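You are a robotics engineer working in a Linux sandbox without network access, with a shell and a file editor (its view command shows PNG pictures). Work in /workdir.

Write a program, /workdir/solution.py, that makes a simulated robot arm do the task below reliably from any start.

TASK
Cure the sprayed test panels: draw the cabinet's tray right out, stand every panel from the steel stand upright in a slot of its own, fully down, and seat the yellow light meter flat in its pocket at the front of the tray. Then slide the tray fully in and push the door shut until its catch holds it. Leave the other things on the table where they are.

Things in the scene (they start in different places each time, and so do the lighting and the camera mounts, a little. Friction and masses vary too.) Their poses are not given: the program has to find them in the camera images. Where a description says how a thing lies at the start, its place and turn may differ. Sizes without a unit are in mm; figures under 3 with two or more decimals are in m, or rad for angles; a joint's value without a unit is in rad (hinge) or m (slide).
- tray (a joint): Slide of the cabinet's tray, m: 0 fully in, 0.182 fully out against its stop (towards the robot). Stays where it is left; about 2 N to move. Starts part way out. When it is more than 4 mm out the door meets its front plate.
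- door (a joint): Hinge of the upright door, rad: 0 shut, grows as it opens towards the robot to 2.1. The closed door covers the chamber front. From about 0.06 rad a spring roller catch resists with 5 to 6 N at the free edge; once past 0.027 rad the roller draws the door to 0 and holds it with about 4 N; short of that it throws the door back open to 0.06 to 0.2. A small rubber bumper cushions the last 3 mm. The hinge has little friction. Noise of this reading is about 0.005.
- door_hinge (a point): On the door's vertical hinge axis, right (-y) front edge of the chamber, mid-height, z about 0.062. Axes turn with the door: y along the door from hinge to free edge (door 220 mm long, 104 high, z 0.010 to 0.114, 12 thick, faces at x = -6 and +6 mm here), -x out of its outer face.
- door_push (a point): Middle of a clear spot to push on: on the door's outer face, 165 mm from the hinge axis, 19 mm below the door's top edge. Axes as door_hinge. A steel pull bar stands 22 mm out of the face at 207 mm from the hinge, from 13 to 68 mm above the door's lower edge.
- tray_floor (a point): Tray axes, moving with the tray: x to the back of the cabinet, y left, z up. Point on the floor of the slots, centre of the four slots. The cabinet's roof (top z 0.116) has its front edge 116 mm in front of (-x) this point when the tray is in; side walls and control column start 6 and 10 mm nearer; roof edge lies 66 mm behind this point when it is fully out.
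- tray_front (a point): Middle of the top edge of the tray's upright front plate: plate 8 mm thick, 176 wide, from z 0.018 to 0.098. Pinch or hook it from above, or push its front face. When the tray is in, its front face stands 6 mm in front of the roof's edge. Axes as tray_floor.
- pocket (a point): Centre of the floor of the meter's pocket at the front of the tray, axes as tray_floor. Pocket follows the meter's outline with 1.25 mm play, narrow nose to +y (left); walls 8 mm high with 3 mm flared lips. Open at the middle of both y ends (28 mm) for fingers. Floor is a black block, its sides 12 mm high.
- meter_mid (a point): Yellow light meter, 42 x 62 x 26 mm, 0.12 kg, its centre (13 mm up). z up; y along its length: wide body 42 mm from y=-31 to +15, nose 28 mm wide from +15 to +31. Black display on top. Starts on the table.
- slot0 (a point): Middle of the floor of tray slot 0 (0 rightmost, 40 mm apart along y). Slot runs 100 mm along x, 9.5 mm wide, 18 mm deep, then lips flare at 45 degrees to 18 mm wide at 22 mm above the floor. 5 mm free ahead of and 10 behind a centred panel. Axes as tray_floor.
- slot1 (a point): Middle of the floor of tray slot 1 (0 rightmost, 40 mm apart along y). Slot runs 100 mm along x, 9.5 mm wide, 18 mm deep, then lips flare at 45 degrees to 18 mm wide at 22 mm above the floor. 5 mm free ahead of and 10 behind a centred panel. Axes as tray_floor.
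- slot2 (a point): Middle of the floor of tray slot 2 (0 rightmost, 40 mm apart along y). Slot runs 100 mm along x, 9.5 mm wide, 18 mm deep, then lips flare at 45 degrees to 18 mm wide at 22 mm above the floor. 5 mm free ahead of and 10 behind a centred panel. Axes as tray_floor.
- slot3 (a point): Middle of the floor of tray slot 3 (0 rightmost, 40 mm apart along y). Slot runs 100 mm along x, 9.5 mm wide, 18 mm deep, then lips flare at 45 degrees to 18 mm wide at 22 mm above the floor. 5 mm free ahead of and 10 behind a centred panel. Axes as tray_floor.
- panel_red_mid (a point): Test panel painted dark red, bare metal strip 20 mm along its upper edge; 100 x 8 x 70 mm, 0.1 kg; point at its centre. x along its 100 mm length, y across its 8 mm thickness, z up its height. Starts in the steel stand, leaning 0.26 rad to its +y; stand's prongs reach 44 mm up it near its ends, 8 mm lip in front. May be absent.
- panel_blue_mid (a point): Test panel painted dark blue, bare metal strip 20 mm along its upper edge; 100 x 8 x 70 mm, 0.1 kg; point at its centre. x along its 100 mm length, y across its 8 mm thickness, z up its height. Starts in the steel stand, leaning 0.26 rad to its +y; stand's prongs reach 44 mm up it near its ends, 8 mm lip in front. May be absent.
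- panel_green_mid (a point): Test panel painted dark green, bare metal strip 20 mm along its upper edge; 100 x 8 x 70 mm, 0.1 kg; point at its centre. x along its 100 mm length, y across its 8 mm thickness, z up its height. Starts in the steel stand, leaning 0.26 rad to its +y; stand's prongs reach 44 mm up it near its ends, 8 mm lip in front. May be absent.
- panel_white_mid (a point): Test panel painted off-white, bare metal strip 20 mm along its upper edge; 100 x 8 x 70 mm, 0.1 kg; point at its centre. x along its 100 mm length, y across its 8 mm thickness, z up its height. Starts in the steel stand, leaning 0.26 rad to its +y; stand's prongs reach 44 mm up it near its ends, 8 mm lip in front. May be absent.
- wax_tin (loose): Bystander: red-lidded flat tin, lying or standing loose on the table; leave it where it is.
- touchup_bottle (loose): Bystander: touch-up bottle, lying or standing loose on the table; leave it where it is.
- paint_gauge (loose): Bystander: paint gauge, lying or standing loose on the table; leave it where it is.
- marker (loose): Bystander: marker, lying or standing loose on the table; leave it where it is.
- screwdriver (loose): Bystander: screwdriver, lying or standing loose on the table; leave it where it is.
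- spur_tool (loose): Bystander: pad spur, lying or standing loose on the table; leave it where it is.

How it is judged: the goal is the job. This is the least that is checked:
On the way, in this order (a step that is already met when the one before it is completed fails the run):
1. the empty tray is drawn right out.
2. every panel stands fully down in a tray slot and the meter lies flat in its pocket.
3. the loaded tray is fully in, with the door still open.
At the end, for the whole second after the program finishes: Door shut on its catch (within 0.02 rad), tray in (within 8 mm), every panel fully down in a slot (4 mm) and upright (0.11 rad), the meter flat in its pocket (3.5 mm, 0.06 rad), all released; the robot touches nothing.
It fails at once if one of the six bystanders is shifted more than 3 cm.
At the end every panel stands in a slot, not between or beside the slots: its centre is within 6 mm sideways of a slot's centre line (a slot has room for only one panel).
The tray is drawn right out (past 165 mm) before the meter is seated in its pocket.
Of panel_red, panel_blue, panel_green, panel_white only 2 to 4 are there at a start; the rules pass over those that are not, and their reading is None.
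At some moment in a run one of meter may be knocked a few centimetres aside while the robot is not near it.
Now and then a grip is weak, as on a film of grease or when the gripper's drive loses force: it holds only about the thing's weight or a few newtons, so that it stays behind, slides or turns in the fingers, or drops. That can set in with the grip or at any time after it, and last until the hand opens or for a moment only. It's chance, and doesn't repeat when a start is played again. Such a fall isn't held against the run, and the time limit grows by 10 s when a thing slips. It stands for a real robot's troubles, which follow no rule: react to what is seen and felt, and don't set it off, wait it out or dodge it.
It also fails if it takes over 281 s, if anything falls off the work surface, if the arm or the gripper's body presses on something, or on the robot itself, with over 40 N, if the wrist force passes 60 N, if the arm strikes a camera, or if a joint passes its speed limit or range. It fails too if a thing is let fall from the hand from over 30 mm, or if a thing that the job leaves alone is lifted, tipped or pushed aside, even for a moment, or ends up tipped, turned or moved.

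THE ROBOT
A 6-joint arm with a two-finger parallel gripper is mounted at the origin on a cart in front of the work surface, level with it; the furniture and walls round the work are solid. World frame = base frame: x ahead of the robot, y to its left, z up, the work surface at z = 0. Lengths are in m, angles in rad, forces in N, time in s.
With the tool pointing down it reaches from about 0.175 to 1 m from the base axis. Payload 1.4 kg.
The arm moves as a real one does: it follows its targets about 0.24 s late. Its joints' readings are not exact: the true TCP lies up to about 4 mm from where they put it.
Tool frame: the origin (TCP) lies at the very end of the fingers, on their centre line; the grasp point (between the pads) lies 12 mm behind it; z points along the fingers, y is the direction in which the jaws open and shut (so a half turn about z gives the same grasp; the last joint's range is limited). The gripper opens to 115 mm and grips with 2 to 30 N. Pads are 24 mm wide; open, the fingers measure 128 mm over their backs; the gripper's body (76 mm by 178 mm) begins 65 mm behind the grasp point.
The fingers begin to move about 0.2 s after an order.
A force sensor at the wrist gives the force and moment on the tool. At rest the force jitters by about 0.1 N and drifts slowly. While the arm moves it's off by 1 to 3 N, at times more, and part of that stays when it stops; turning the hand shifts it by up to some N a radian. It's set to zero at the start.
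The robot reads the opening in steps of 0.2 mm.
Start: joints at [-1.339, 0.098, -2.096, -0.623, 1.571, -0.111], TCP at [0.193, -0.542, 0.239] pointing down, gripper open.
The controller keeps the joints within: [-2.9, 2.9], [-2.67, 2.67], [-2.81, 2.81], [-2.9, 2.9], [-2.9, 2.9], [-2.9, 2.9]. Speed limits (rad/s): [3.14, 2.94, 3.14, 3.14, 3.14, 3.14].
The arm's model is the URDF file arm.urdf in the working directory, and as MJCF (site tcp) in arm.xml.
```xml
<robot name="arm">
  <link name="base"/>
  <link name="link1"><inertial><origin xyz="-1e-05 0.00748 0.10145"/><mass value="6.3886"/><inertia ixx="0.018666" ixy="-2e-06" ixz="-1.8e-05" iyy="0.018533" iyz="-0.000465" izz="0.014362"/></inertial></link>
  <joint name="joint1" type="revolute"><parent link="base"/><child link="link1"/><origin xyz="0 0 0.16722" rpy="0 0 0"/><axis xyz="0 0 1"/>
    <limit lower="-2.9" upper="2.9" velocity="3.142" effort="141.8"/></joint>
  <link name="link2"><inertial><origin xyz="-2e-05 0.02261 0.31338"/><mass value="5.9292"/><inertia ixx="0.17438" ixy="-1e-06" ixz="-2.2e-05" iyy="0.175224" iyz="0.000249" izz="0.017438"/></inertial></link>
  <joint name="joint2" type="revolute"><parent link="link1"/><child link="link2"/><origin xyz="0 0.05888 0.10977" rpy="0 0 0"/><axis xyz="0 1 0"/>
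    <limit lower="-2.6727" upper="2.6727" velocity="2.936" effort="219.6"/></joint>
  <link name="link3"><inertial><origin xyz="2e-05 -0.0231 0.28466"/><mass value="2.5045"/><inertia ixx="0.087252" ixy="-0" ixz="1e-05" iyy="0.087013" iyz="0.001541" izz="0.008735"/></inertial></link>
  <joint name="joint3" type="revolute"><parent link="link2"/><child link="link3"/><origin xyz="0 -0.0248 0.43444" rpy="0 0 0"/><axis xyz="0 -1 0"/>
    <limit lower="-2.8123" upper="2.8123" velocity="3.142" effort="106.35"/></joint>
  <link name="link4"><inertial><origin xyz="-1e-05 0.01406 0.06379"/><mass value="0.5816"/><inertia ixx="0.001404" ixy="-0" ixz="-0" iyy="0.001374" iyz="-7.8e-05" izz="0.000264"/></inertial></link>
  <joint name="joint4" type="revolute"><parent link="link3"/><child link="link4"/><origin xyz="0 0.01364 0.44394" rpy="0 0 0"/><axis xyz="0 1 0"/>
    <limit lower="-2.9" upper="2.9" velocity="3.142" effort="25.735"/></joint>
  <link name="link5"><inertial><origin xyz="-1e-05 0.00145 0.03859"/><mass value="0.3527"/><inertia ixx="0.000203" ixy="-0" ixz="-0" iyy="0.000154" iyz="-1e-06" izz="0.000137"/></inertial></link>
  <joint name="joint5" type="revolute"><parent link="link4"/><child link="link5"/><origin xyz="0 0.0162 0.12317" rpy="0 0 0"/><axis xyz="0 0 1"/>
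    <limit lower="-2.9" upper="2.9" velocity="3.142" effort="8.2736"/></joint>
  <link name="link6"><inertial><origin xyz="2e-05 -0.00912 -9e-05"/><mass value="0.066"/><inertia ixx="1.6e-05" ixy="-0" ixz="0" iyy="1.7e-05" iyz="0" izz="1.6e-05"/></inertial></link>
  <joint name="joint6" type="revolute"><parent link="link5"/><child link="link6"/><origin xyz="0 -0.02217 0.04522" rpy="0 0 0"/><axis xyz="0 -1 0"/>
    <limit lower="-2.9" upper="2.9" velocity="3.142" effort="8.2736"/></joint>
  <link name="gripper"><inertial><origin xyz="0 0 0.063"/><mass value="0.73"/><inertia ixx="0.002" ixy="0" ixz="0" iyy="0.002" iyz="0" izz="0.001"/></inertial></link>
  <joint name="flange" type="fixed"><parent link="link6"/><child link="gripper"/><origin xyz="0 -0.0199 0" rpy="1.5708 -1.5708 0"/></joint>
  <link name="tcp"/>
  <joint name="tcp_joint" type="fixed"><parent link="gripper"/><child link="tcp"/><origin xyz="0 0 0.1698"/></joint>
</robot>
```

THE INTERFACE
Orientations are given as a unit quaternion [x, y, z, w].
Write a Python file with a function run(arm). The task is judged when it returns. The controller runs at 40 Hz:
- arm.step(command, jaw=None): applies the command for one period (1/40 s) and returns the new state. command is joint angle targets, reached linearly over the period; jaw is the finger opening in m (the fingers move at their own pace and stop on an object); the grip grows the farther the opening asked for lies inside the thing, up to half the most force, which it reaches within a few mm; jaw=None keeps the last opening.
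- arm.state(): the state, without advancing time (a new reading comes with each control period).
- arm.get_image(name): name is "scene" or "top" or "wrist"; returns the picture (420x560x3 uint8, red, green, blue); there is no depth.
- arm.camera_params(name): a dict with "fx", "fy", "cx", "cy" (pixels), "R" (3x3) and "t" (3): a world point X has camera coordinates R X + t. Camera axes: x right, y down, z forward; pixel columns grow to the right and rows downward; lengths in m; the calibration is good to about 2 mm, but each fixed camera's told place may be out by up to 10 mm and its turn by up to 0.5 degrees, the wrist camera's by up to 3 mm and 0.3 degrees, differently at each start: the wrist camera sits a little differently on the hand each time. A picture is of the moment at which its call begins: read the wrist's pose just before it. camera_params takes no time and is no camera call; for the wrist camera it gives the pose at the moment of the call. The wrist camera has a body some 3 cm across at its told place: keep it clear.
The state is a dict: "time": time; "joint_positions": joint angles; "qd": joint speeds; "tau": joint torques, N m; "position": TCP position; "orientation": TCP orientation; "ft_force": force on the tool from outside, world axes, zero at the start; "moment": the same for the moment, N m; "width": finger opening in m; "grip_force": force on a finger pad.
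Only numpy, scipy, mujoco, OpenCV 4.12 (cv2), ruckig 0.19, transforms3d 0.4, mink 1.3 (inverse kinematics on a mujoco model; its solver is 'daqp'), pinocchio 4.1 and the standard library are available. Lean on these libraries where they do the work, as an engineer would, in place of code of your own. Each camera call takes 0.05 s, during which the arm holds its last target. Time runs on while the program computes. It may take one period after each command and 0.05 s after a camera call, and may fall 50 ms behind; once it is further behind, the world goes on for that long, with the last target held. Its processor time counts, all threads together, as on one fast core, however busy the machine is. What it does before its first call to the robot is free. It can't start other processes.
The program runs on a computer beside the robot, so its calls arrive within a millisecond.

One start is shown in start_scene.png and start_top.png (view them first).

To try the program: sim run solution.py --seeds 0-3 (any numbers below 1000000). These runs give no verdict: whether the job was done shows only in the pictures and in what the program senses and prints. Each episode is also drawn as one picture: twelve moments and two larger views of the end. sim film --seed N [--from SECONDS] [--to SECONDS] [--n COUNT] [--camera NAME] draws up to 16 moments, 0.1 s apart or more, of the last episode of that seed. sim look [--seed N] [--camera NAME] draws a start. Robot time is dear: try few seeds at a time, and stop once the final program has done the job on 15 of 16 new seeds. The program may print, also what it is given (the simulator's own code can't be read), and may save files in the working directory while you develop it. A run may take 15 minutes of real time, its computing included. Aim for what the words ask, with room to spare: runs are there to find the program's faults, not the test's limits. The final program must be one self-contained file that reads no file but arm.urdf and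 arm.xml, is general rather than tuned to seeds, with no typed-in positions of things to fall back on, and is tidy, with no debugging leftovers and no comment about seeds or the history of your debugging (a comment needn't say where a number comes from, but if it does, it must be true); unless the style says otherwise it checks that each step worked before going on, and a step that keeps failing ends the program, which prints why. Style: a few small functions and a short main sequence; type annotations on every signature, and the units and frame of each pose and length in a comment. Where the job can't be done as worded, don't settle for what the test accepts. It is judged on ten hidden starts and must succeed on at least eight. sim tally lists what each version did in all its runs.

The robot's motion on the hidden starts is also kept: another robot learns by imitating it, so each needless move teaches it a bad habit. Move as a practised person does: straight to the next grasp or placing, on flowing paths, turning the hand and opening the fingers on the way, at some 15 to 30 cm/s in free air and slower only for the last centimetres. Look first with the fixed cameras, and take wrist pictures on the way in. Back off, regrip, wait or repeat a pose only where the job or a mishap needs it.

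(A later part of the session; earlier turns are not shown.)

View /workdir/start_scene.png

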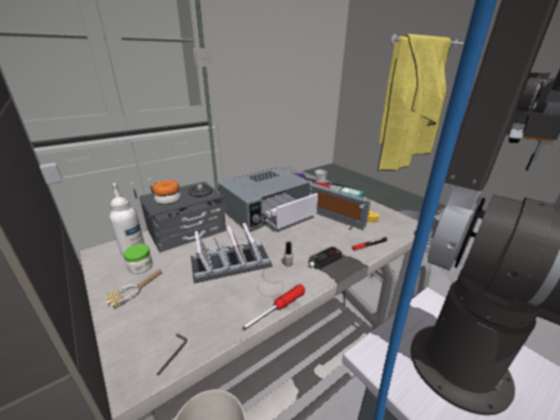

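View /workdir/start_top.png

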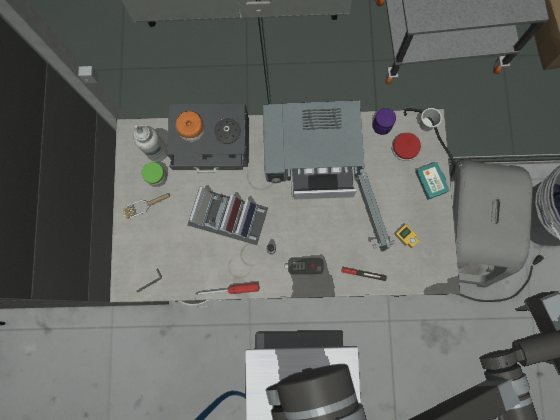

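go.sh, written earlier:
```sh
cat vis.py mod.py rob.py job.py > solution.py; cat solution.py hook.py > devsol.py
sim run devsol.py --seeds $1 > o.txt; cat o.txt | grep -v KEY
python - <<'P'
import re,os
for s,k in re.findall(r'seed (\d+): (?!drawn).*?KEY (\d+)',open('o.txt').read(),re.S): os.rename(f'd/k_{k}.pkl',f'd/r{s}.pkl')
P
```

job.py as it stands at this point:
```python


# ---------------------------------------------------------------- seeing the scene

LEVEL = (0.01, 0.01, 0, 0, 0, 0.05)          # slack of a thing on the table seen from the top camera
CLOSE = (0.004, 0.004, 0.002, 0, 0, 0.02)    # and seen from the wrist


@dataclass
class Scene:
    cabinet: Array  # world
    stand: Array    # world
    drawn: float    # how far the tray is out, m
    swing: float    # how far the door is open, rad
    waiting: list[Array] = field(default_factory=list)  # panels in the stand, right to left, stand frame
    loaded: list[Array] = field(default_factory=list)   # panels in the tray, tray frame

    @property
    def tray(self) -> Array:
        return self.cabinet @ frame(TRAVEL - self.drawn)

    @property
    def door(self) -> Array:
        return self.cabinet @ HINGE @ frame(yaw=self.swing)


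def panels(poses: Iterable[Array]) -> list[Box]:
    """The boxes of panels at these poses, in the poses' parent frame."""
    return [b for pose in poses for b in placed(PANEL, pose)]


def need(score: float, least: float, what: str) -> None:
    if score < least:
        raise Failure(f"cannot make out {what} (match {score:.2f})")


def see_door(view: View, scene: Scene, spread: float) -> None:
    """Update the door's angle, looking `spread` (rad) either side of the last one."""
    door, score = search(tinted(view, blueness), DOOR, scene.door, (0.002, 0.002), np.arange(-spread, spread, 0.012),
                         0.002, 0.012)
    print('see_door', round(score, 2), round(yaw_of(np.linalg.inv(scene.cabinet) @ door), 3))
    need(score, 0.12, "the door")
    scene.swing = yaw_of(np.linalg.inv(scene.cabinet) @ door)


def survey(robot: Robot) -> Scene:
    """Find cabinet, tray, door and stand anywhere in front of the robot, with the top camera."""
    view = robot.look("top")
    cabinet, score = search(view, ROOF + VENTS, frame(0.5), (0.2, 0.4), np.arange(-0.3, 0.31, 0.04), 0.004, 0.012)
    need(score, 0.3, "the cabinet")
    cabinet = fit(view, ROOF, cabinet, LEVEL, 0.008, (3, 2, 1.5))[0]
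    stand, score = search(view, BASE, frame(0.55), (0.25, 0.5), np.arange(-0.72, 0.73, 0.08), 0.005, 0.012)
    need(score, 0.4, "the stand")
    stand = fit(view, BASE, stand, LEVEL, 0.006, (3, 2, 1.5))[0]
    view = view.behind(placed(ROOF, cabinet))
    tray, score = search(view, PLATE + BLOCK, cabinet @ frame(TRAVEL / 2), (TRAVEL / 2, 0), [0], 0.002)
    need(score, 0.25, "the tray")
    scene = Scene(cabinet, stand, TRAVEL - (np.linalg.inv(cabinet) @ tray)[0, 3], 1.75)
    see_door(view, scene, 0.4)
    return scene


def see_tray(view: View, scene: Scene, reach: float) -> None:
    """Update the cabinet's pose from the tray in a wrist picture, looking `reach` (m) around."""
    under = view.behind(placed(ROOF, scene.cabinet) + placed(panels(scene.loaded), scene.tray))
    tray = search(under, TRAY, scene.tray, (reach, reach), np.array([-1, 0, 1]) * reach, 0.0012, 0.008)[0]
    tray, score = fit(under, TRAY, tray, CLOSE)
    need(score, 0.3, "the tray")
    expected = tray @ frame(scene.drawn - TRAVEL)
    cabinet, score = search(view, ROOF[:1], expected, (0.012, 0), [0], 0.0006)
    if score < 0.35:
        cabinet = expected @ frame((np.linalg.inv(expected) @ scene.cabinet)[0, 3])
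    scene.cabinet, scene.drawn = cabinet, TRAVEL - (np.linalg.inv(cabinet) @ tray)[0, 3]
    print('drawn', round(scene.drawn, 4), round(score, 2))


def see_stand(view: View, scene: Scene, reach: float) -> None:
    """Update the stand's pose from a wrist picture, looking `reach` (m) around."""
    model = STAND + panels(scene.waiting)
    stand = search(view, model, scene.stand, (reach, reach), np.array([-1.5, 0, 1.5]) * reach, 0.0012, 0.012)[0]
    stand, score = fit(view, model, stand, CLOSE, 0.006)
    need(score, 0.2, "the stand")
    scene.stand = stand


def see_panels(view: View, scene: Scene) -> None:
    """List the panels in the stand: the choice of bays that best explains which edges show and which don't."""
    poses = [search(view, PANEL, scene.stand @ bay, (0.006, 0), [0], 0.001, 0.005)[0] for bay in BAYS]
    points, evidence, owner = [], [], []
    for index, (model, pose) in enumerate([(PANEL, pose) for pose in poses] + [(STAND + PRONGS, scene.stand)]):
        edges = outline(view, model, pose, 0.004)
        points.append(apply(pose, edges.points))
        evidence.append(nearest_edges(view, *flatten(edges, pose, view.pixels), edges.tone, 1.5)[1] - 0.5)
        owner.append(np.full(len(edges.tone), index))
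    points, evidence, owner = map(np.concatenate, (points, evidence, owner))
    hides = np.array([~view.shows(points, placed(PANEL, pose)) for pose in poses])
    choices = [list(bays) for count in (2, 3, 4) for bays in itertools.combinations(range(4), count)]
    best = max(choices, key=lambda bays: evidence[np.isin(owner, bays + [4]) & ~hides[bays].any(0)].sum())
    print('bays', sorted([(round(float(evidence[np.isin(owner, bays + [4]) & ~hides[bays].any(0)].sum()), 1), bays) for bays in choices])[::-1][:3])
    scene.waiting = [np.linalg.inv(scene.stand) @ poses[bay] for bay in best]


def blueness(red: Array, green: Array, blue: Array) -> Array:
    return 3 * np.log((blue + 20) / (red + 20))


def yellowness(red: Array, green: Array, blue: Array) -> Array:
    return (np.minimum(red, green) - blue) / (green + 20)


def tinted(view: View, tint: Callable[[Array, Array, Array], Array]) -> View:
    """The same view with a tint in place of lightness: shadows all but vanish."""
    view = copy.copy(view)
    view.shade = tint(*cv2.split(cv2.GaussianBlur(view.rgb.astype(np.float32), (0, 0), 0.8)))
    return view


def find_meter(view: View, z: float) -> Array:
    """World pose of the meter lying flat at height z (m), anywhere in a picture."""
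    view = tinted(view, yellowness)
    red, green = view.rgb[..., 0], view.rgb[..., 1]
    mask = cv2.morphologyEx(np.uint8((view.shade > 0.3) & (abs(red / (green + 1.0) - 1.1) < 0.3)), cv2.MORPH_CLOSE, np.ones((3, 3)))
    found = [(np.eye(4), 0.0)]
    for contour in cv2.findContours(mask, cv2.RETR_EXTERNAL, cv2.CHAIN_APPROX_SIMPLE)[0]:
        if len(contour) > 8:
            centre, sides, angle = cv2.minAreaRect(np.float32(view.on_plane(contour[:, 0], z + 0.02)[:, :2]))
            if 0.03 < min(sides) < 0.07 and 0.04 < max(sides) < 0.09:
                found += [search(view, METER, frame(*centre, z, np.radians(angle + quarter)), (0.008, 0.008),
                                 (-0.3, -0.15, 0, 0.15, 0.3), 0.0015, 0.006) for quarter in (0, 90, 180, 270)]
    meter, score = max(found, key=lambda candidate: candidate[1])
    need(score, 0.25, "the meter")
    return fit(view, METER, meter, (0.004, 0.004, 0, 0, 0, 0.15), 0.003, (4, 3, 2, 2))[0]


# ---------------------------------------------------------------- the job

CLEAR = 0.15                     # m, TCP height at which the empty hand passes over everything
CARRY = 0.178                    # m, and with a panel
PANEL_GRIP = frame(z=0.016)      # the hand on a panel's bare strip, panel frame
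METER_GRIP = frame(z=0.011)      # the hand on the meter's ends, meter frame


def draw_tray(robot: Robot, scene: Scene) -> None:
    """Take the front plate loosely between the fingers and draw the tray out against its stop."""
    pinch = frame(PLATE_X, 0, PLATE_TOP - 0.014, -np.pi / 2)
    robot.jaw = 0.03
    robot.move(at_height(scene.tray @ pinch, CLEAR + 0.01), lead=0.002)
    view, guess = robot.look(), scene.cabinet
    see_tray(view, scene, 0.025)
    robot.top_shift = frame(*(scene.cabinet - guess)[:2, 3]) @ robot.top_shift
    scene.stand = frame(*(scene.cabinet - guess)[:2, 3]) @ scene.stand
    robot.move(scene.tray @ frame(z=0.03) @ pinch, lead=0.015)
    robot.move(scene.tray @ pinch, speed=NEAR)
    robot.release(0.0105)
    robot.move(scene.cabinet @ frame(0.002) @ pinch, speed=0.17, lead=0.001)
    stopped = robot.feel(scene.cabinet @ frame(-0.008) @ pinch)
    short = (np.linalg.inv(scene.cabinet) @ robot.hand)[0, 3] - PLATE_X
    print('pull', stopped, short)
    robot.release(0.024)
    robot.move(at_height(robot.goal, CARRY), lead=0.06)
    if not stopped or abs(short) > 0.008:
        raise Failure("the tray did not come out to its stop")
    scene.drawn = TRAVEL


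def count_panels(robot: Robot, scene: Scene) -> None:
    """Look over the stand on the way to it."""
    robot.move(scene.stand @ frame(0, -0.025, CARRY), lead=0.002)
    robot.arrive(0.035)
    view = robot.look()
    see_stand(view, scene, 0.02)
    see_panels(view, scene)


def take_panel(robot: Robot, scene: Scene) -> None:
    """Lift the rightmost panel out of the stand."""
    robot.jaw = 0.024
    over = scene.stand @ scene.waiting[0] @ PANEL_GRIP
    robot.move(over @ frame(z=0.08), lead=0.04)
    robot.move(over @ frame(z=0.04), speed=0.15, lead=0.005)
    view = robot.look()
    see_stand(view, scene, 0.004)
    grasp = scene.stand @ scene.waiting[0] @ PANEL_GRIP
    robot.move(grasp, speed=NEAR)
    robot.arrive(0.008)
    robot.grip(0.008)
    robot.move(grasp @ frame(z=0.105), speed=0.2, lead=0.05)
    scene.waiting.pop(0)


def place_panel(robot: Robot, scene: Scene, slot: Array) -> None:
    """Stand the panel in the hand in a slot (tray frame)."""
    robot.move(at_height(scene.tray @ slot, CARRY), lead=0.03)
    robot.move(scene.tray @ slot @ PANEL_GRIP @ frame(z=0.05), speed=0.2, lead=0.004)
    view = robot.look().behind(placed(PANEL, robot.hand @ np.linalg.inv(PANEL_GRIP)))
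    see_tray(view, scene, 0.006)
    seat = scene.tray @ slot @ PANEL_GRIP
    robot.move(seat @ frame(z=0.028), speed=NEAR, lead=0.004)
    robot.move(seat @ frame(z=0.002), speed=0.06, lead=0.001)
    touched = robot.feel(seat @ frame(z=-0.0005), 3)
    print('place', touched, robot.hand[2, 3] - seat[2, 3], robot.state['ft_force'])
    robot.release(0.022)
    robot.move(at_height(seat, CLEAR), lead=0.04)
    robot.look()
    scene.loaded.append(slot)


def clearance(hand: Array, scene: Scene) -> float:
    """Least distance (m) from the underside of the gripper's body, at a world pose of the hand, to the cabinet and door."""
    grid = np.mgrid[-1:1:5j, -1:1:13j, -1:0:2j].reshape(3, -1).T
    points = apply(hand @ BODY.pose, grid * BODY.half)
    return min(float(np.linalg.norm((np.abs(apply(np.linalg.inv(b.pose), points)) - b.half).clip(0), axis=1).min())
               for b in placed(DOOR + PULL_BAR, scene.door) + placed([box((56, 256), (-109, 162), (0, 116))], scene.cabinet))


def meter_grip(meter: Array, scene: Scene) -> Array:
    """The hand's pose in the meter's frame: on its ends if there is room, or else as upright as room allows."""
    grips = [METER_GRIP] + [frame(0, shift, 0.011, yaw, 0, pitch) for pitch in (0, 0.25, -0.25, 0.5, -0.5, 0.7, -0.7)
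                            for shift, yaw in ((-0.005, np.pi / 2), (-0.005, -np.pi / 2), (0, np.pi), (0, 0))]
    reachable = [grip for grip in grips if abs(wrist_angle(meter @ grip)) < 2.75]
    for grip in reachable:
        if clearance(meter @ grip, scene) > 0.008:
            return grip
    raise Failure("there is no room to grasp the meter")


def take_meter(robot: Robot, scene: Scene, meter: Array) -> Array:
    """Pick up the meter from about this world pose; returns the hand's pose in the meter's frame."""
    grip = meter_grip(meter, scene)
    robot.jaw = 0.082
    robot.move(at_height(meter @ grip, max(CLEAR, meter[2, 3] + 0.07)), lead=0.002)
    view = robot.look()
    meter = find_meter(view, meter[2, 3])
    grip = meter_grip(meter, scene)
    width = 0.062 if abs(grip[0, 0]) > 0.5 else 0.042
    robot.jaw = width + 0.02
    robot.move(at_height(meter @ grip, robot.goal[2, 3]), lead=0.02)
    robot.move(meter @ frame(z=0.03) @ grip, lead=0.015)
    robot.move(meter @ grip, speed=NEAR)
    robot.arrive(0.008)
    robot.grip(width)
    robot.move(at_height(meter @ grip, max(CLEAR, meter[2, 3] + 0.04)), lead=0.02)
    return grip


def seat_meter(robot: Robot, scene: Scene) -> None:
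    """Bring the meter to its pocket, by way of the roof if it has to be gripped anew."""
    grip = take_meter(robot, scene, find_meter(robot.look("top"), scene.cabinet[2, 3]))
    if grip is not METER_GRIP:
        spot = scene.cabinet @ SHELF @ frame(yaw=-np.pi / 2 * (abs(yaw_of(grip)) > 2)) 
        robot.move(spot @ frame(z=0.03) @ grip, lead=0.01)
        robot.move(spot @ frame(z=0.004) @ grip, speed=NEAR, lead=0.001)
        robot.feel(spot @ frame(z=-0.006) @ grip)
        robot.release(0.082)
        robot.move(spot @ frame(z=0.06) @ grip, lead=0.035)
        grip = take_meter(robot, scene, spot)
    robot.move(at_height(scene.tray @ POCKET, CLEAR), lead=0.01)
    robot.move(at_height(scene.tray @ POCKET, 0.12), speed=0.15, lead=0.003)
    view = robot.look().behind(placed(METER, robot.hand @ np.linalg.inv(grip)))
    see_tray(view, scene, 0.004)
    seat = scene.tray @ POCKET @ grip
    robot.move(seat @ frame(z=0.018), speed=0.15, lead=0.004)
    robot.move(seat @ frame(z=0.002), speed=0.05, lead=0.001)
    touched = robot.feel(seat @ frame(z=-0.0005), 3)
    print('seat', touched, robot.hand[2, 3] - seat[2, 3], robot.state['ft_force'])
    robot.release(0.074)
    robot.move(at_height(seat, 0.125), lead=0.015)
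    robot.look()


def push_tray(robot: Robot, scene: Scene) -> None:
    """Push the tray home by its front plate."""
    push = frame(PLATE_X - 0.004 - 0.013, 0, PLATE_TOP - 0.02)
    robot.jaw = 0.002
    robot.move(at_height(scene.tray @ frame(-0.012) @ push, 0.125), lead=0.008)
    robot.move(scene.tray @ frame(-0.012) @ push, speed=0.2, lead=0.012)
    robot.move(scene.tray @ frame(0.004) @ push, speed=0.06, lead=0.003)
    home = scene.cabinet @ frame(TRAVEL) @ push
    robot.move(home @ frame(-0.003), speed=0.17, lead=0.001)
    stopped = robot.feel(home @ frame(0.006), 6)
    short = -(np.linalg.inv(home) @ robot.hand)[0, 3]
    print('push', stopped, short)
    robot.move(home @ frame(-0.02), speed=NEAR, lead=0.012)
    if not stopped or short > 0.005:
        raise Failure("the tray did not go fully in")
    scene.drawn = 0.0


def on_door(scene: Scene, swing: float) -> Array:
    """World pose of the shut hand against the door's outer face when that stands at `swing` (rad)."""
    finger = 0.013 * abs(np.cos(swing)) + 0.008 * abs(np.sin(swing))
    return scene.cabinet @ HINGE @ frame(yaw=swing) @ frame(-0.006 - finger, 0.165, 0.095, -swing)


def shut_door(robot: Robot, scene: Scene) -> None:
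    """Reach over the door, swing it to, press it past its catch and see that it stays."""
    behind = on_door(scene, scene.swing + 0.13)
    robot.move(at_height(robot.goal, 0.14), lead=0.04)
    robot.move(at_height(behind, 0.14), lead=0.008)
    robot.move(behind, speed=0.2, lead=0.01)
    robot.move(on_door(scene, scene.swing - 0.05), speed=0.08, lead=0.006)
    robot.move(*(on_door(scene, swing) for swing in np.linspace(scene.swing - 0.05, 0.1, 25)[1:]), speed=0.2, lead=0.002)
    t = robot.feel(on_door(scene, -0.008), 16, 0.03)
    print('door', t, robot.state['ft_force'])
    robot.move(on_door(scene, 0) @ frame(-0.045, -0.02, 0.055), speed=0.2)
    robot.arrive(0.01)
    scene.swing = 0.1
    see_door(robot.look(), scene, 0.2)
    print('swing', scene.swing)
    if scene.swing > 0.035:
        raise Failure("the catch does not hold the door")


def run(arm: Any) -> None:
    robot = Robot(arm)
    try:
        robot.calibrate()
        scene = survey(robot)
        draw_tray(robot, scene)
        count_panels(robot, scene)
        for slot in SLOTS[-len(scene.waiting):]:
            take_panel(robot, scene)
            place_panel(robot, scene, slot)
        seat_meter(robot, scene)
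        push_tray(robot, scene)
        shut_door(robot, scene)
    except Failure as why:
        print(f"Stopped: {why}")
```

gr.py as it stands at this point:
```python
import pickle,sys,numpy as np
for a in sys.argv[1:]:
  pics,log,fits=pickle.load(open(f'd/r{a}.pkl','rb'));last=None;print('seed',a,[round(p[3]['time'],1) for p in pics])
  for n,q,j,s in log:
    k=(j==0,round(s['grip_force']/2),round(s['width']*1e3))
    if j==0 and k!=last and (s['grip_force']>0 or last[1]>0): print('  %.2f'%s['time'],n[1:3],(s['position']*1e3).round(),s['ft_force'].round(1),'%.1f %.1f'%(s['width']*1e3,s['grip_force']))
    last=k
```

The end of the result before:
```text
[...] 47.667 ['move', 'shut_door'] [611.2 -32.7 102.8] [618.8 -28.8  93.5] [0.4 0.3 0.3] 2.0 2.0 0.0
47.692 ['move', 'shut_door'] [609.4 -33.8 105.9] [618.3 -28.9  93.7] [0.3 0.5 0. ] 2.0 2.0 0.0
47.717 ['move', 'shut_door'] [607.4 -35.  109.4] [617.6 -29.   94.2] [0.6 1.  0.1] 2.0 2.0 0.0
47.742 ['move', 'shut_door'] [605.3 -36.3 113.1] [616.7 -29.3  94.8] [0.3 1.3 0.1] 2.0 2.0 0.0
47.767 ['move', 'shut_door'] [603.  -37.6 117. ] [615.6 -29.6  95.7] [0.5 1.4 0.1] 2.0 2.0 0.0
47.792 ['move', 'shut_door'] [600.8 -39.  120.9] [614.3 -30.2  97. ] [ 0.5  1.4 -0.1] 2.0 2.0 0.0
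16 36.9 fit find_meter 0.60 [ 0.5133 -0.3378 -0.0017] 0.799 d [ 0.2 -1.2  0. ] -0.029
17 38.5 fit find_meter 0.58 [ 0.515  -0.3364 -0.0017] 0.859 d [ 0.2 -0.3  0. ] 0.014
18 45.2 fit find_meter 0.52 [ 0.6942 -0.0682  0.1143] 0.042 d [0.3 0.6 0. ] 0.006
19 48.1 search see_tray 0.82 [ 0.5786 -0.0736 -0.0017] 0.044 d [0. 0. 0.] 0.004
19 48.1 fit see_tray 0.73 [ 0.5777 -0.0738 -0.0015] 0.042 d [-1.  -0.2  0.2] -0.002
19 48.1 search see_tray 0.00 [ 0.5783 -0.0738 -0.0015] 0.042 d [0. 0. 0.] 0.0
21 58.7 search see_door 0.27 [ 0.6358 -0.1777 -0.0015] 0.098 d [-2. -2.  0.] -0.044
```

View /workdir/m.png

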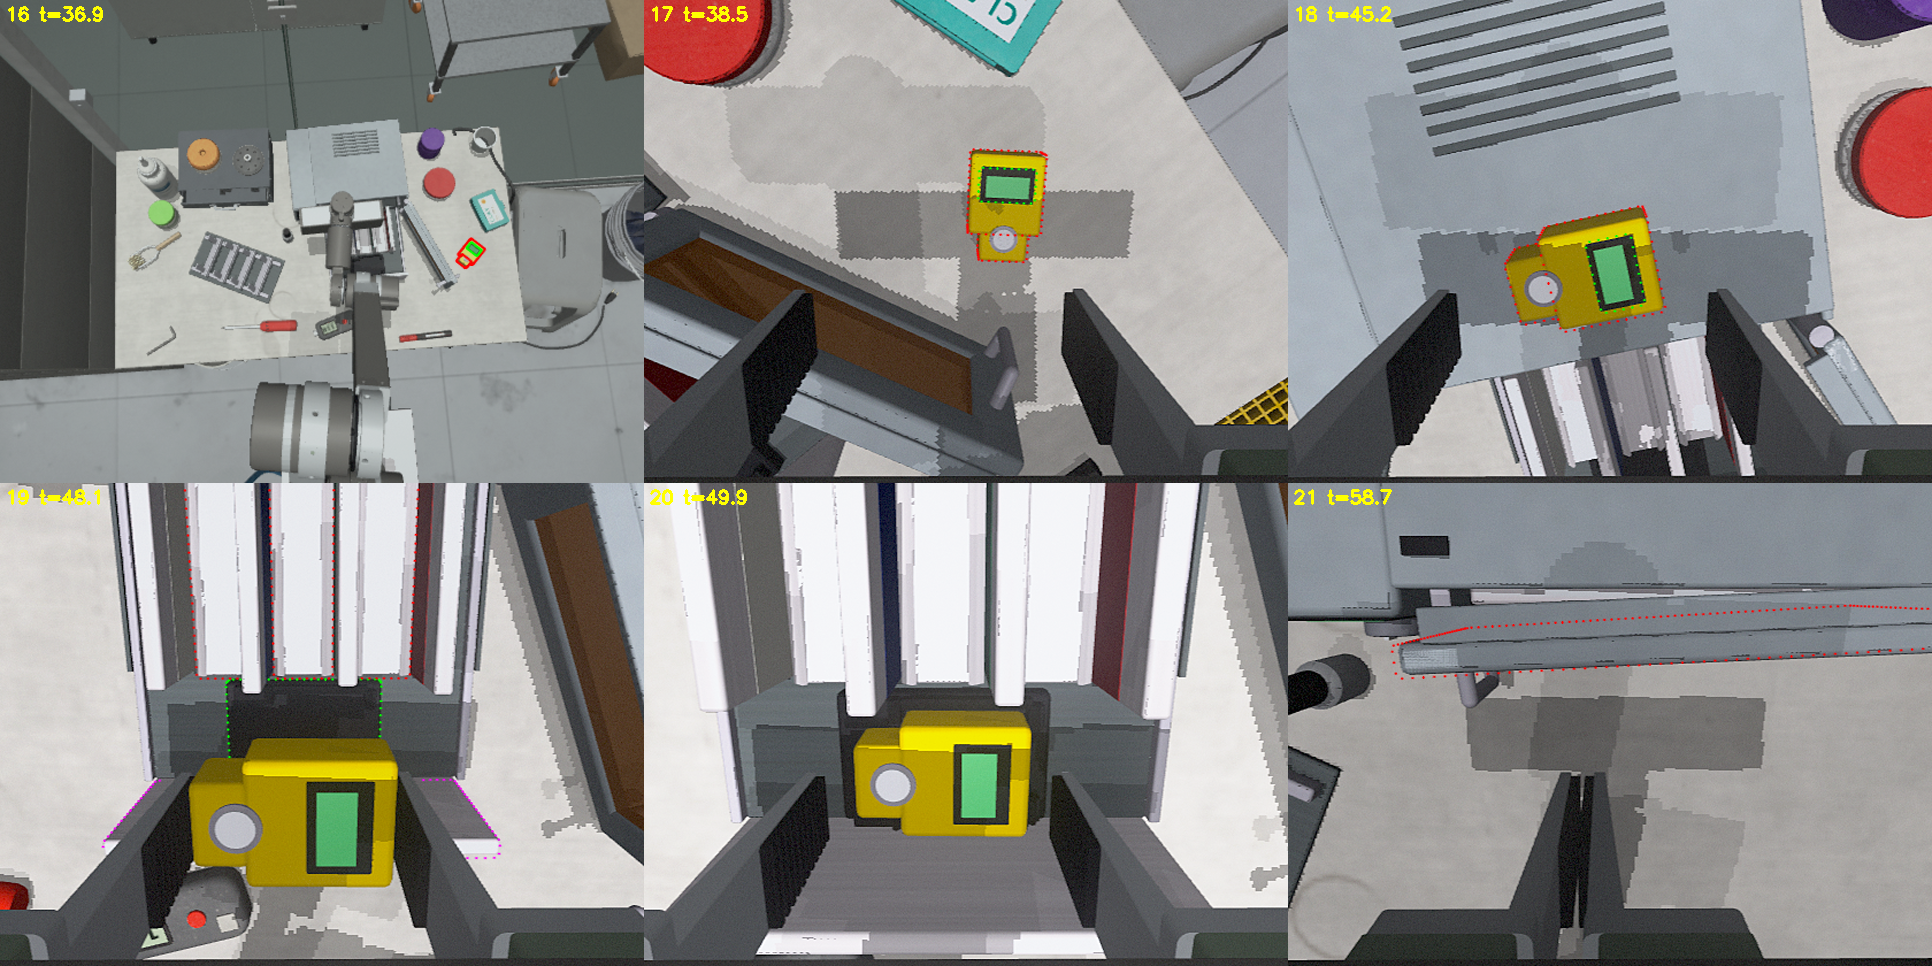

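```bash
cd /workdir; cat > sub.py <<'E'
def sub(f,*pairs):
    t=open(f).read()
    for a,b in pairs:
        assert t.count(a)>=1,a
        t=t.replace(a,b)
    open(f,'w').write(t)
E
python - <<'E'
from sub import sub
sub('job.py',("np.linspace(scene.swing - 0.05, 0.1, 25)","np.linspace(scene.swing - 0.05, 0.085, 25)"),
("robot.feel(on_door(scene, -0.008), 16, 0.03)","robot.feel(on_door(scene, 0.0), 28, 0.018)"),
("def see_door(view: View, scene: Scene, spread: float)","def see_door(view: View, scene: Scene, spread: float, reach: float)"),
("(0.002, 0.002), np.arange(-spread","(reach, reach), np.arange(-spread"),
("see_door(view, scene, 0.4)","see_door(view, scene, 0.4, 0.002)"),("see_door(robot.look(), scene, 0.2)","see_door(robot.look(), scene, 0.16, 0)"),
("    robot.arrive(0.008)\n    robot.grip(0.008)","    robot.arrive(0.005)\n    robot.grip(0.008)"),
("    robot.move(grasp, speed=NEAR)\n","    robot.move(grasp @ frame(z=0.008), speed=0.12, lead=0.004)\n    robot.move(grasp, speed=0.04)\n"),
("frame(z=-0.0005), 3)\n    print('seat'","frame(z=-0.0005), 5)\n    print('seat'"),
("    print('drawn', round(scene.drawn, 4), round(score, 2))\n",""),
("""        print(f"Stopped: {why}")""","""        print(f"Stopped: {why}")
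        for _ in range(30): robot.tick()
        robot.look(); robot.look('scene'); robot.look('top')"""),
("touched, robot.hand[2, 3] - seat[2, 3], robot.state['ft_force']","touched, round(robot.hand[2, 3] - seat[2, 3], 4)"))
E
cat > gr.py <<'E'
import pickle,sys,numpy as np
for a in sys.argv[1:]:
  pics,log,fits=pickle.load(open(f'd/r{a}.pkl','rb'));last=None;t0=0
  for n,q,j,s in log:
    if j!=0: last=None;continue
    if last is None:
        if s['grip_force']<1: continue
        t0=s['time'];last=(True,s['width'])
    k=s['grip_force']>13
    if k!=last[0] or abs(s['width']-last[1])>.002 and s['grip_force']<13 and last[1]-s['width']<.006:
      if s['time']-t0>.06: print(a,' %.2f (+%.2f)'%(s['time'],s['time']-t0),n[1:3],(s['position']*1e3).round(),s['ft_force'].round(1),'%.1f %.1f'%(s['width']*1e3,s['grip_force']))
      last=(k,s['width'] if k else -1)
E
bash go.sh 5-12 | grep -v drawn; python gr.py 2 5 6 7 8 9 10 11 12
```

```text
seed 5: ran (48.03 s, 0.23 s of it while the program computed)
  peaks (forces smoothed over 0.04 s; joint_speed as a share of its limit): {'wrist_N': 33.07, 'joint_speed': 0.44}
  printed:
    see_door 0.45 1.722
    pull True -0.002196970699663403
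    bays [(161.3, [0, 1]), (137.6, [0, 1, 2]), (117.0, [0, 1, 3])]
    place False -0.0001
    place False -0.0001
    seat True 0.0052
    push True -0.0007763035609074098
    door False [-25.98567759  -2.2902268   20.07904811]
    see_door 0.14 0.024
    swing 0.024000000000000094
seed 6: ran (48.53 s, 0.17 s of it while the program computed)
  peaks (forces smoothed over 0.04 s; joint_speed as a share of its limit): {'wrist_N': 30.61, 'joint_speed': 0.29}
  printed:
    see_door 0.3 1.794
    pull True -0.0023729346775915316
    bays [(153.9, [0, 1, 3]), (121.4, [0, 1, 2, 3]), (116.8, [0, 3])]
    place False -0.0001
    place False -0.0001
    place False -0.0001
    seat True 0.0068
    push True -0.0008603328072894767
    door False [-24.34670527  -2.75185933  18.28474999]
    see_door 0.19 0.024
    swing 0.024000000000000084
seed 7: ran (48.48 s, 0.23 s of it while the program computed)
  peaks (forces smoothed over 0.04 s; joint_speed as a share of its limit): {'wrist_N': 14.61, 'joint_speed': 0.42}
  printed:
    see_door 0.42 1.938
    pull True -0.0022961344433130026
    bays [(144.5, [0, 1, 2, 3]), (112.2, [1, 2, 3]), (108.8, [0, 2, 3])]
    place False -0.0
    place False -0.0
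    place False -0.0001
    place False -0.0001
    Stopped: it slipped out of the fingers
seed 8: ran (43.91 s, 0.28 s of it while the program computed)
  peaks (forces smoothed over 0.04 s; joint_speed as a share of its limit): {'wrist_N': 30.74, 'joint_speed': 0.37}
  printed:
    see_door 0.4 1.746
    pull True -0.002764798346527153
    bays [(151.5, [1, 2]), (136.7, [0, 1, 2]), (107.5, [1, 2, 3])]
    place False -0.0001
    place False -0.0001
    seat False -0.0002
    push True -0.000783976566875455
    door False [-23.23824138  -2.50894233  18.24902797]
    see_door 0.12 0.12
    Stopped: cannot make out the door (match 0.12)
seed 9: ran (48.83 s, 0.1 s of it while the program computed)
  peaks (forces smoothed over 0.04 s; joint_speed as a share of its limit): {'wrist_N': 33.34, 'joint_speed': 0.35}
  printed:
    see_door 0.46 1.698
    pull True -0.0029809655448683747
    bays [(112.4, [0, 1, 2]), (74.9, [0, 1, 2, 3]), (71.0, [0, 2])]
    place False -0.0001
    place False -0.0001
    place False -0.0001
    seat False -0.0001
    push True -0.0005983304842169801
    door False [-26.49398613  -3.02873226  19.50926128]
    see_door 0.15 0.024
    swing 0.024000000000000014
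seed 10: ran (48.93 s, 0.07 s of it while the program computed)
  peaks (forces smoothed over 0.04 s; joint_speed as a share of its limit): {'wrist_N': 34.14, 'joint_speed': 0.25}
  printed:
    see_door 0.39 1.83
    pull True -0.0009327840093359963
    bays [(119.0, [1, 2, 3]), (107.8, [0, 1, 2, 3]), (91.0, [1, 2])]
    place False -0.0001
    place False -0.0001
    place False -0.0001
    seat False -0.0001
    push True -0.0002689778023146072
    door True [-26.92817776  -2.88841746  20.06469692]
    see_door 0.13 0.036
    swing 0.036000000000000094
    Stopped: the catch does not hold the door
seed 11: ran (27.39 s, 0.24 s of it while the program computed)
  peaks (forces smoothed over 0.04 s; joint_speed as a share of its limit): {'wrist_N': 13.11, 'joint_speed': 0.31}
  printed:
    see_door 0.46 1.998
    pull True -0.004127437434728987
    bays [(112.5, [0, 2]), (99.3, [0, 1, 2]), (73.1, [0, 2, 3])]
    place False -0.0001
    place False -0.0001
    Stopped: it slipped out of the fingers
seed 12: ran (62.17 s, 0.17 s of it while the program computed)
  peaks (forces smoothed over 0.04 s; joint_speed as a share of its limit): {'wrist_N': 34.97, 'joint_speed': 0.42}
  printed:
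    see_door 0.35 1.95
    pull True -0.002813712238375954
    bays [(156.4, [0, 1, 2, 3]), (120.7, [0, 1, 2]), (106.7, [0, 2, 3])]
    place False -0.0001
    place False -0.0001
    place False -0.0001
    place False -0.0001
    seat True 0.0055
    push True -0.0005814157688482924
    door False [-27.47453098  -2.94669855  21.14127811]
    see_door 0.15 0.036
    swing 0.0360000000000001
    Stopped: the catch does not hold the door
8 run
2  18.06 (+0.82) ['move', 'place_panel'] [497. 305. 145.] [-0.   0.4 -0.2] 7.9 9.5
2  18.08 (+0.85) ['move', 'place_panel'] [497. 305. 149.] [-0.4  1.1 -0.3] 8.1 8.2
2  18.11 (+0.88) ['move', 'place_panel'] [497. 304. 152.] [-0.1  1.6 -0.6] 8.1 7.7
2  18.13 (+0.90) ['move', 'place_panel'] [498. 302. 156.] [-0.3  1.4 -0.6] 8.1 7.6
2  18.16 (+0.93) ['move', 'place_panel'] [499. 300. 159.] [ 0.3  0.6 -0.6] 8.1 7.5
2  18.18 (+0.95) ['move', 'place_panel'] [500. 297. 162.] [ 0.7  0.3 -0.2] 8.1 7.5
2  18.21 (+0.98) ['move', 'place_panel'] [501. 294. 165.] [ 0.5  0.5 -0.6] 8.1 7.5
2  18.23 (+1.00) ['move', 'place_panel'] [502. 290. 167.] [ 0.8  0.7 -0.4] 8.1 7.5
2  18.26 (+1.02) ['move', 'place_panel'] [503. 285. 168.] [0.7 1.  0.2] 8.1 7.5
2  18.28 (+1.05) ['move', 'place_panel'] [504. 281. 169.] [ 0.3  0.9 -0.3] 7.9 15.0
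2  32.73 (+0.20) ['move', 'take_meter'] [ 428. -335.   10.] [-0.1 -0.1 -0.2] 62.0 8.4
2  32.76 (+0.23) ['move', 'take_meter'] [ 428. -335.   10.] [-0.4  0.2  0.8] 62.0 6.8
2  32.78 (+0.25) ['move', 'take_meter'] [ 428. -335.   10.] [ 0.4 -0.5 -0.2] 62.0 6.4
2  32.81 (+0.28) ['move', 'take_meter'] [ 427. -335.   10.] [ 0.1 -0.3 -0.6] 62.0 6.2
2  32.83 (+0.30) ['move', 'take_meter'] [ 427. -335.   11.] [-0.4 -0.1 -0.7] 62.0 6.2
2  32.86 (+0.33) ['move', 'take_meter'] [ 427. -334.   11.] [-0.2 -0.1 -1. ] 62.0 6.2
2  32.88 (+0.35) ['move', 'take_meter'] [ 427. -334.   12.] [-0.5 -0.2 -1.6] 62.0 6.2
2  32.91 (+0.38) ['move', 'take_meter'] [ 427. -334.   14.] [-0.7 -0.6 -1.7] 62.0 6.2
2  32.93 (+0.40) ['move', 'take_meter'] [ 427. -334.   16.] [-0.5 -0.8 -1.6] 62.0 6.2
2  32.96 (+0.43) ['move', 'take_meter'] [ 427. -334.   18.] [-0.7  0.1 -1.7] 62.0 6.1
2  32.98 (+0.45) ['move', 'take_meter'] [ 426. -334.   21.] [-0.6 -0.1 -1.5] 61.9 6.2
2  33.01 (+0.48) ['move', 'take_meter'] [ 426. -334.   25.] [ 0.3 -0.4 -1.3] 61.9 6.1
2  33.03 (+0.50) ['move', 'take_meter'] [ 427. -334.   29.] [-0.5 -0.8  0.1] 56.5 0.0
2  33.06 (+0.53) ['move', 'take_meter'] [ 427. -334.   34.] [-0.5 -0.1 -1.1] 48.5 0.0
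2  33.08 (+0.55) ['move', 'take_meter'] [ 427. -334.   39.] [-1.2 -0.  -1. ] 40.6 0.0
2  33.11 (+0.58) ['move', 'take_meter'] [ 427. -334.   44.] [-0.4  0.1 -1.3] 32.6 0.0
7  45.64 (+0.17) ['move', 'take_meter'] [697. -81. 126.] [ 0.3 -0.2  1.3] 61.9 12.1
7  45.67 (+0.20) ['move', 'take_meter'] [697. -81. 126.] [-0.  -0.1  0.6] 62.0 8.6
7  45.69 (+0.22) ['move', 'take_meter'] [697. -81. 126.] [0.2 0.  0.6] 62.0 7.7
7  45.72 (+0.25) ['move', 'take_meter'] [697. -81. 126.] [ 0.4 -0.   0.5] 62.0 7.4
7  45.74 (+0.27) ['move', 'take_meter'] [697. -81. 126.] [ 0.5 -0.3  0.4] 62.0 7.3
7  45.77 (+0.30) ['move', 'seat_meter'] [697. -81. 126.] [ 0.6 -0.5 -0.2] 62.0 7.3
7  45.79 (+0.32) ['move', 'seat_meter'] [696. -80. 126.] [ 0.  0. -1.] 62.0 7.3
7  45.82 (+0.35) ['move', 'seat_meter'] [696. -80. 126.] [-0.2 -0.4 -1.3] 62.0 7.3
7  45.84 (+0.38) ['move', 'seat_meter'] [695. -80. 127.] [ 0.1 -0.5 -1. ] 62.0 7.3
7  45.87 (+0.40) ['move', 'seat_meter'] [695. -80. 128.] [-0.2 -0.5 -1.5] 62.0 7.3
7  45.89 (+0.42) ['move', 'seat_meter'] [695. -80. 129.] [-0.2 -0.2 -1.1] 62.0 7.3
7  45.92 (+0.45) ['move', 'seat_meter'] [695. -80. 131.] [ 0.1 -0.3 -1.4] 62.0 7.3
7  45.94 (+0.47) ['move', 'seat_meter'] [695. -80. 133.] [ 0.2 -0.1 -1. ] 61.9 7.3
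7  45.97 (+0.50) ['move', 'seat_meter'] [695. -80. 136.] [-0.6  0.2 -0.7] 61.9 7.3
7  45.99 (+0.52) ['move', 'seat_meter'] [695. -80. 139.] [-0.2  0.5 -0.3] 61.9 7.3
7  46.02 (+0.55) ['move', 'seat_meter'] [695. -80. 141.] [0.4 0.6 0.5] 61.9 7.2
7  46.04 (+0.57) ['move', 'seat_meter'] [695. -80. 144.] [0.7 1.7 0.9] 57.6 0.3
7  46.07 (+0.60) ['move', 'seat_meter'] [694. -80. 147.] [ 0.9 -0.2  0.7] 49.6 0.0
7  46.09 (+0.62) ['move', 'seat_meter'] [693. -80. 149.] [1.4 0.1 0.9] 41.7 0.0
7  46.12 (+0.65) ['move', 'seat_meter'] [691. -80. 150.] [0.7 0.2 1.3] 33.7 0.0
7  46.14 (+0.67) [] [688. -80. 151.] [1.1 0.6 0.7] 25.8 0.0
7  46.17 (+0.70) [] [684. -80. 152.] [0.6 0.4 0.3] 17.9 0.0
7  46.19 (+0.72) [] [680. -79. 152.] [0.4 0.6 0.2] 10.6 0.0
7  46.22 (+0.75) [] [676. -79. 152.] [ 0.3  0.1 -0.1] 6.4 0.0
7  46.24 (+0.77) [] [671. -79. 152.] [ 0.2 -0.2 -0.2] 3.7 0.0
7  46.27 (+0.80) [] [667. -78. 152.] [ 0.6 -1.1 -0.5] 2.2 0.0
7  46.29 (+0.82) [] [662. -78. 152.] [-0.1 -0.8 -0.7] 1.3 0.0
7  46.32 (+0.85) [] [657. -78. 152.] [-0.3 -0.2 -0.4] 0.7 0.0
7  46.34 (+0.88) [] [652. -78. 152.] [-0.1 -0.5  0. ] 0.5 0.0
7  46.37 (+0.90) [] [648. -77. 153.] [-0.6 -0.2  0.5] 0.5 0.0
7  46.39 (+0.92) [] [644. -77. 153.] [-0.8  0.   0.6] 0.5 0.0
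7  46.42 (+0.95) [] [640. -77. 153.] [-0.6  0.   0.7] 0.5 0.0
7  46.44 (+0.97) [] [637. -77. 153.] [-0.5  0.1  0.6] 0.5 0.0
7  46.47 (+1.00) [] [634. -76. 153.] [-0.2 -0.1 -0.4] 0.5 0.0
7  46.49 (+1.02) [] [632. -76. 153.] [ 0.  -0.1  0. ] 0.5 0.0
7  46.52 (+1.05) [] [630. -76. 153.] [-0.1  0.1 -0.5] 0.5 0.0
7  46.54 (+1.07) [] [628. -76. 154.] [-0.3  0.5 -0.6] 0.5 0.0
7  46.57 (+1.10) [] [627. -76. 154.] [-0.1  0.2 -0.3] 0.5 0.0
7  46.59 (+1.12) [] [626. -76. 154.] [-0.2 -0.2 -0.5] 0.5 0.0
7  46.62 (+1.15) [] [626. -76. 154.] [-0.2 -0.1 -0.3] 0.5 0.0
7  46.64 (+1.17) [] [625. -76. 153.] [-0.  -0.  -0.3] 0.5 0.0
7  46.67 (+1.20) [] [625. -76. 153.] [-0.3 -0.1 -0.2] 0.5 0.0
7  46.69 (+1.22) [] [624. -76. 153.] [-0.2 -0.3 -0.2] 0.5 0.0
7  46.72 (+1.25) [] [624. -76. 153.] [-0.3 -0.5 -0. ] 0.5 0.0
7  46.74 (+1.27) [] [623. -76. 153.] [-0.3 -0.4 -0.2] 0.5 0.0
7  46.77 (+1.30) [] [623. -76. 152.] [ 0.  -0.2 -0.3] 0.5 0.0
7  46.79 (+1.32) [] [623. -76. 152.] [-0.1 -0.  -0.2] 0.5 0.0
7  46.82 (+1.35) [] [622. -76. 152.] [-0.3  0.1 -0.2] 0.5 0.0
7  46.84 (+1.38) [] [622. -76. 152.] [-0.5  0.2 -0.2] 0.5 0.0
7  46.87 (+1.40) [] [622. -76. 152.] [-0.2  0.1 -0.2] 0.5 0.0
11  24.71 (+0.23) ['move', 'take_meter'] [ 470. -373.    9.] [ 0.1 -0.3  0.2] 62.0 6.4
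11  24.73 (+0.25) ['move', 'take_meter'] [ 470. -373.    9.] [ 0.3 -0.3  0.2] 62.0 4.1
11  24.76 (+0.27) ['move', 'take_meter'] [ 469. -373.    9.] [ 0.1 -0.3  0.1] 62.0 3.5
11  24.78 (+0.30) ['move', 'take_meter'] [ 469. -373.   10.] [ 0.2 -0.3 -0.2] 62.0 3.4
11  24.81 (+0.32) ['move', 'take_meter'] [ 469. -373.   10.] [-0.  -0.6 -0.5] 62.0 3.3
11  24.83 (+0.35) ['move', 'take_meter'] [ 469. -373.   11.] [-0.  -0.8 -0.7] 62.0 3.3
11  24.86 (+0.38) ['move', 'take_meter'] [ 469. -373.   12.] [-0.4 -0.6 -1.2] 62.0 3.3
11  24.88 (+0.40) ['move', 'take_meter'] [ 469. -373.   14.] [-0.4 -0.7 -1.2] 62.0 3.3
11  24.91 (+0.43) ['move', 'take_meter'] [ 469. -373.   17.] [ 0.2 -0.8 -0.9] 62.0 3.3
11  24.93 (+0.45) ['move', 'take_meter'] [ 469. -372.   20.] [ 0.2 -0.8 -0.8] 62.0 3.3
11  24.96 (+0.48) ['move', 'take_meter'] [ 469. -372.   24.] [-0.5 -0.8 -0.9] 61.9 3.3
11  24.98 (+0.50) ['move', 'take_meter'] [ 469. -373.   28.] [-1.2 -1.3 -0.1] 60.0 0.1
11  25.01 (+0.52) ['move', 'take_meter'] [ 469. -373.   32.] [-0.9 -0.6 -0.6] 52.0 0.0
11  25.03 (+0.55) ['move', 'take_meter'] [ 469. -373.   37.] [ 0.6  0.2 -1. ] 44.1 0.0
11  25.06 (+0.57) ['move', 'take_meter'] [ 469. -373.   42.] [ 0.2  0.6 -0.7] 36.1 0.0
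11  25.08 (+0.60) [] [ 469. -373.   48.] [-0.3 -0.1 -1.2] 28.2 0.0
11  25.11 (+0.62) [] [ 469. -373.   54.] [-0.1 -0.7 -1. ] 20.1 0.0
11  25.13 (+0.65) [] [ 469. -373.   59.] [ 0.1 -0.3 -0.2] 12.4 0.0
11  25.16 (+0.68) [] [ 470. -373.   65.] [ 0.5 -0.3 -0. ] 7.3 0.0
11  25.18 (+0.70) [] [ 470. -374.   71.] [ 0.2 -0.6  0.3] 4.4 0.0
11  25.21 (+0.73) [] [ 470. -374.   77.] [-0.1 -0.1  0.5] 2.6 0.0
11  25.23 (+0.75) [] [ 470. -374.   83.] [ 0.2 -0.1  1.2] 1.5 0.0
11  25.26 (+0.77) [] [ 470. -374.   88.] [ 0.4 -0.8  0.9] 0.9 0.0
11  25.28 (+0.80) [] [ 470. -374.   94.] [-0.9 -0.9  0.8] 0.5 0.0
11  25.31 (+0.82) [] [ 470. -374.   98.] [-0.6 -0.9  0.9] 0.5 0.0
11  25.33 (+0.85) [] [ 470. -374.  103.] [-0.  -1.1  0.4] 0.5 0.0
11  25.36 (+0.88) [] [ 470. -374.  107.] [-1.3 -0.5  0.4] 0.5 0.0
11  25.38 (+0.90) [] [ 470. -374.  110.] [-0.9 -0.6  0.3] 0.5 0.0
11  25.41 (+0.93) [] [ 470. -374.  113.] [-0.  -0.3  0.6] 0.5 0.0
11  25.43 (+0.95) [] [ 470. -374.  116.] [-0.2 -0.1  0.4] 0.5 0.0
11  25.46 (+0.98) [] [ 470. -374.  117.] [-0.7 -0.1  0.7] 0.5 0.0
11  25.48 (+1.00) [] [ 470. -374.  119.] [-0.2 -0.5  0.4] 0.5 0.0
11  25.51 (+1.02) [] [ 470. -374.  119.] [-0.3 -0.5  0.6] 0.5 0.0
11  25.53 (+1.05) [] [ 470. -374.  120.] [-0.4 -0.6  0.8] 0.5 0.0
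11  25.56 (+1.07) [] [ 469. -373.  120.] [-0.3 -0.1  0.6] 0.5 0.0
11  25.58 (+1.10) [] [ 469. -373.  120.] [-0.1  0.1  0.5] 0.5 0.0
11  25.61 (+1.12) [] [ 469. -373.  120.] [-0.1  0.1  0.3] 0.5 0.0
11  25.63 (+1.15) [] [ 469. -373.  120.] [0.2 0.  0.3] 0.5 0.0
11  25.66 (+1.18) [] [ 469. -373.  120.] [0.2 0.1 0.3] 0.5 0.0
11  25.68 (+1.20) [] [ 469. -373.  120.] [0.1 0.3 0.4] 0.5 0.0
11  25.71 (+1.23) [] [ 469. -373.  120.] [0.2 0.3 0.4] 0.5 0.0
11  25.73 (+1.25) [] [ 469. -372.  121.] [0.1 0.2 0.5] 0.5 0.0
11  25.76 (+1.27) [] [ 469. -373.  121.] [0.2 0.2 0.4] 0.5 0.0
11  25.78 (+1.30) [] [ 469. -373.  121.] [0.1 0.3 0.5] 0.5 0.0
11  25.81 (+1.32) [] [ 469. -373.  121.] [0.2 0.1 0.4] 0.5 0.0
```

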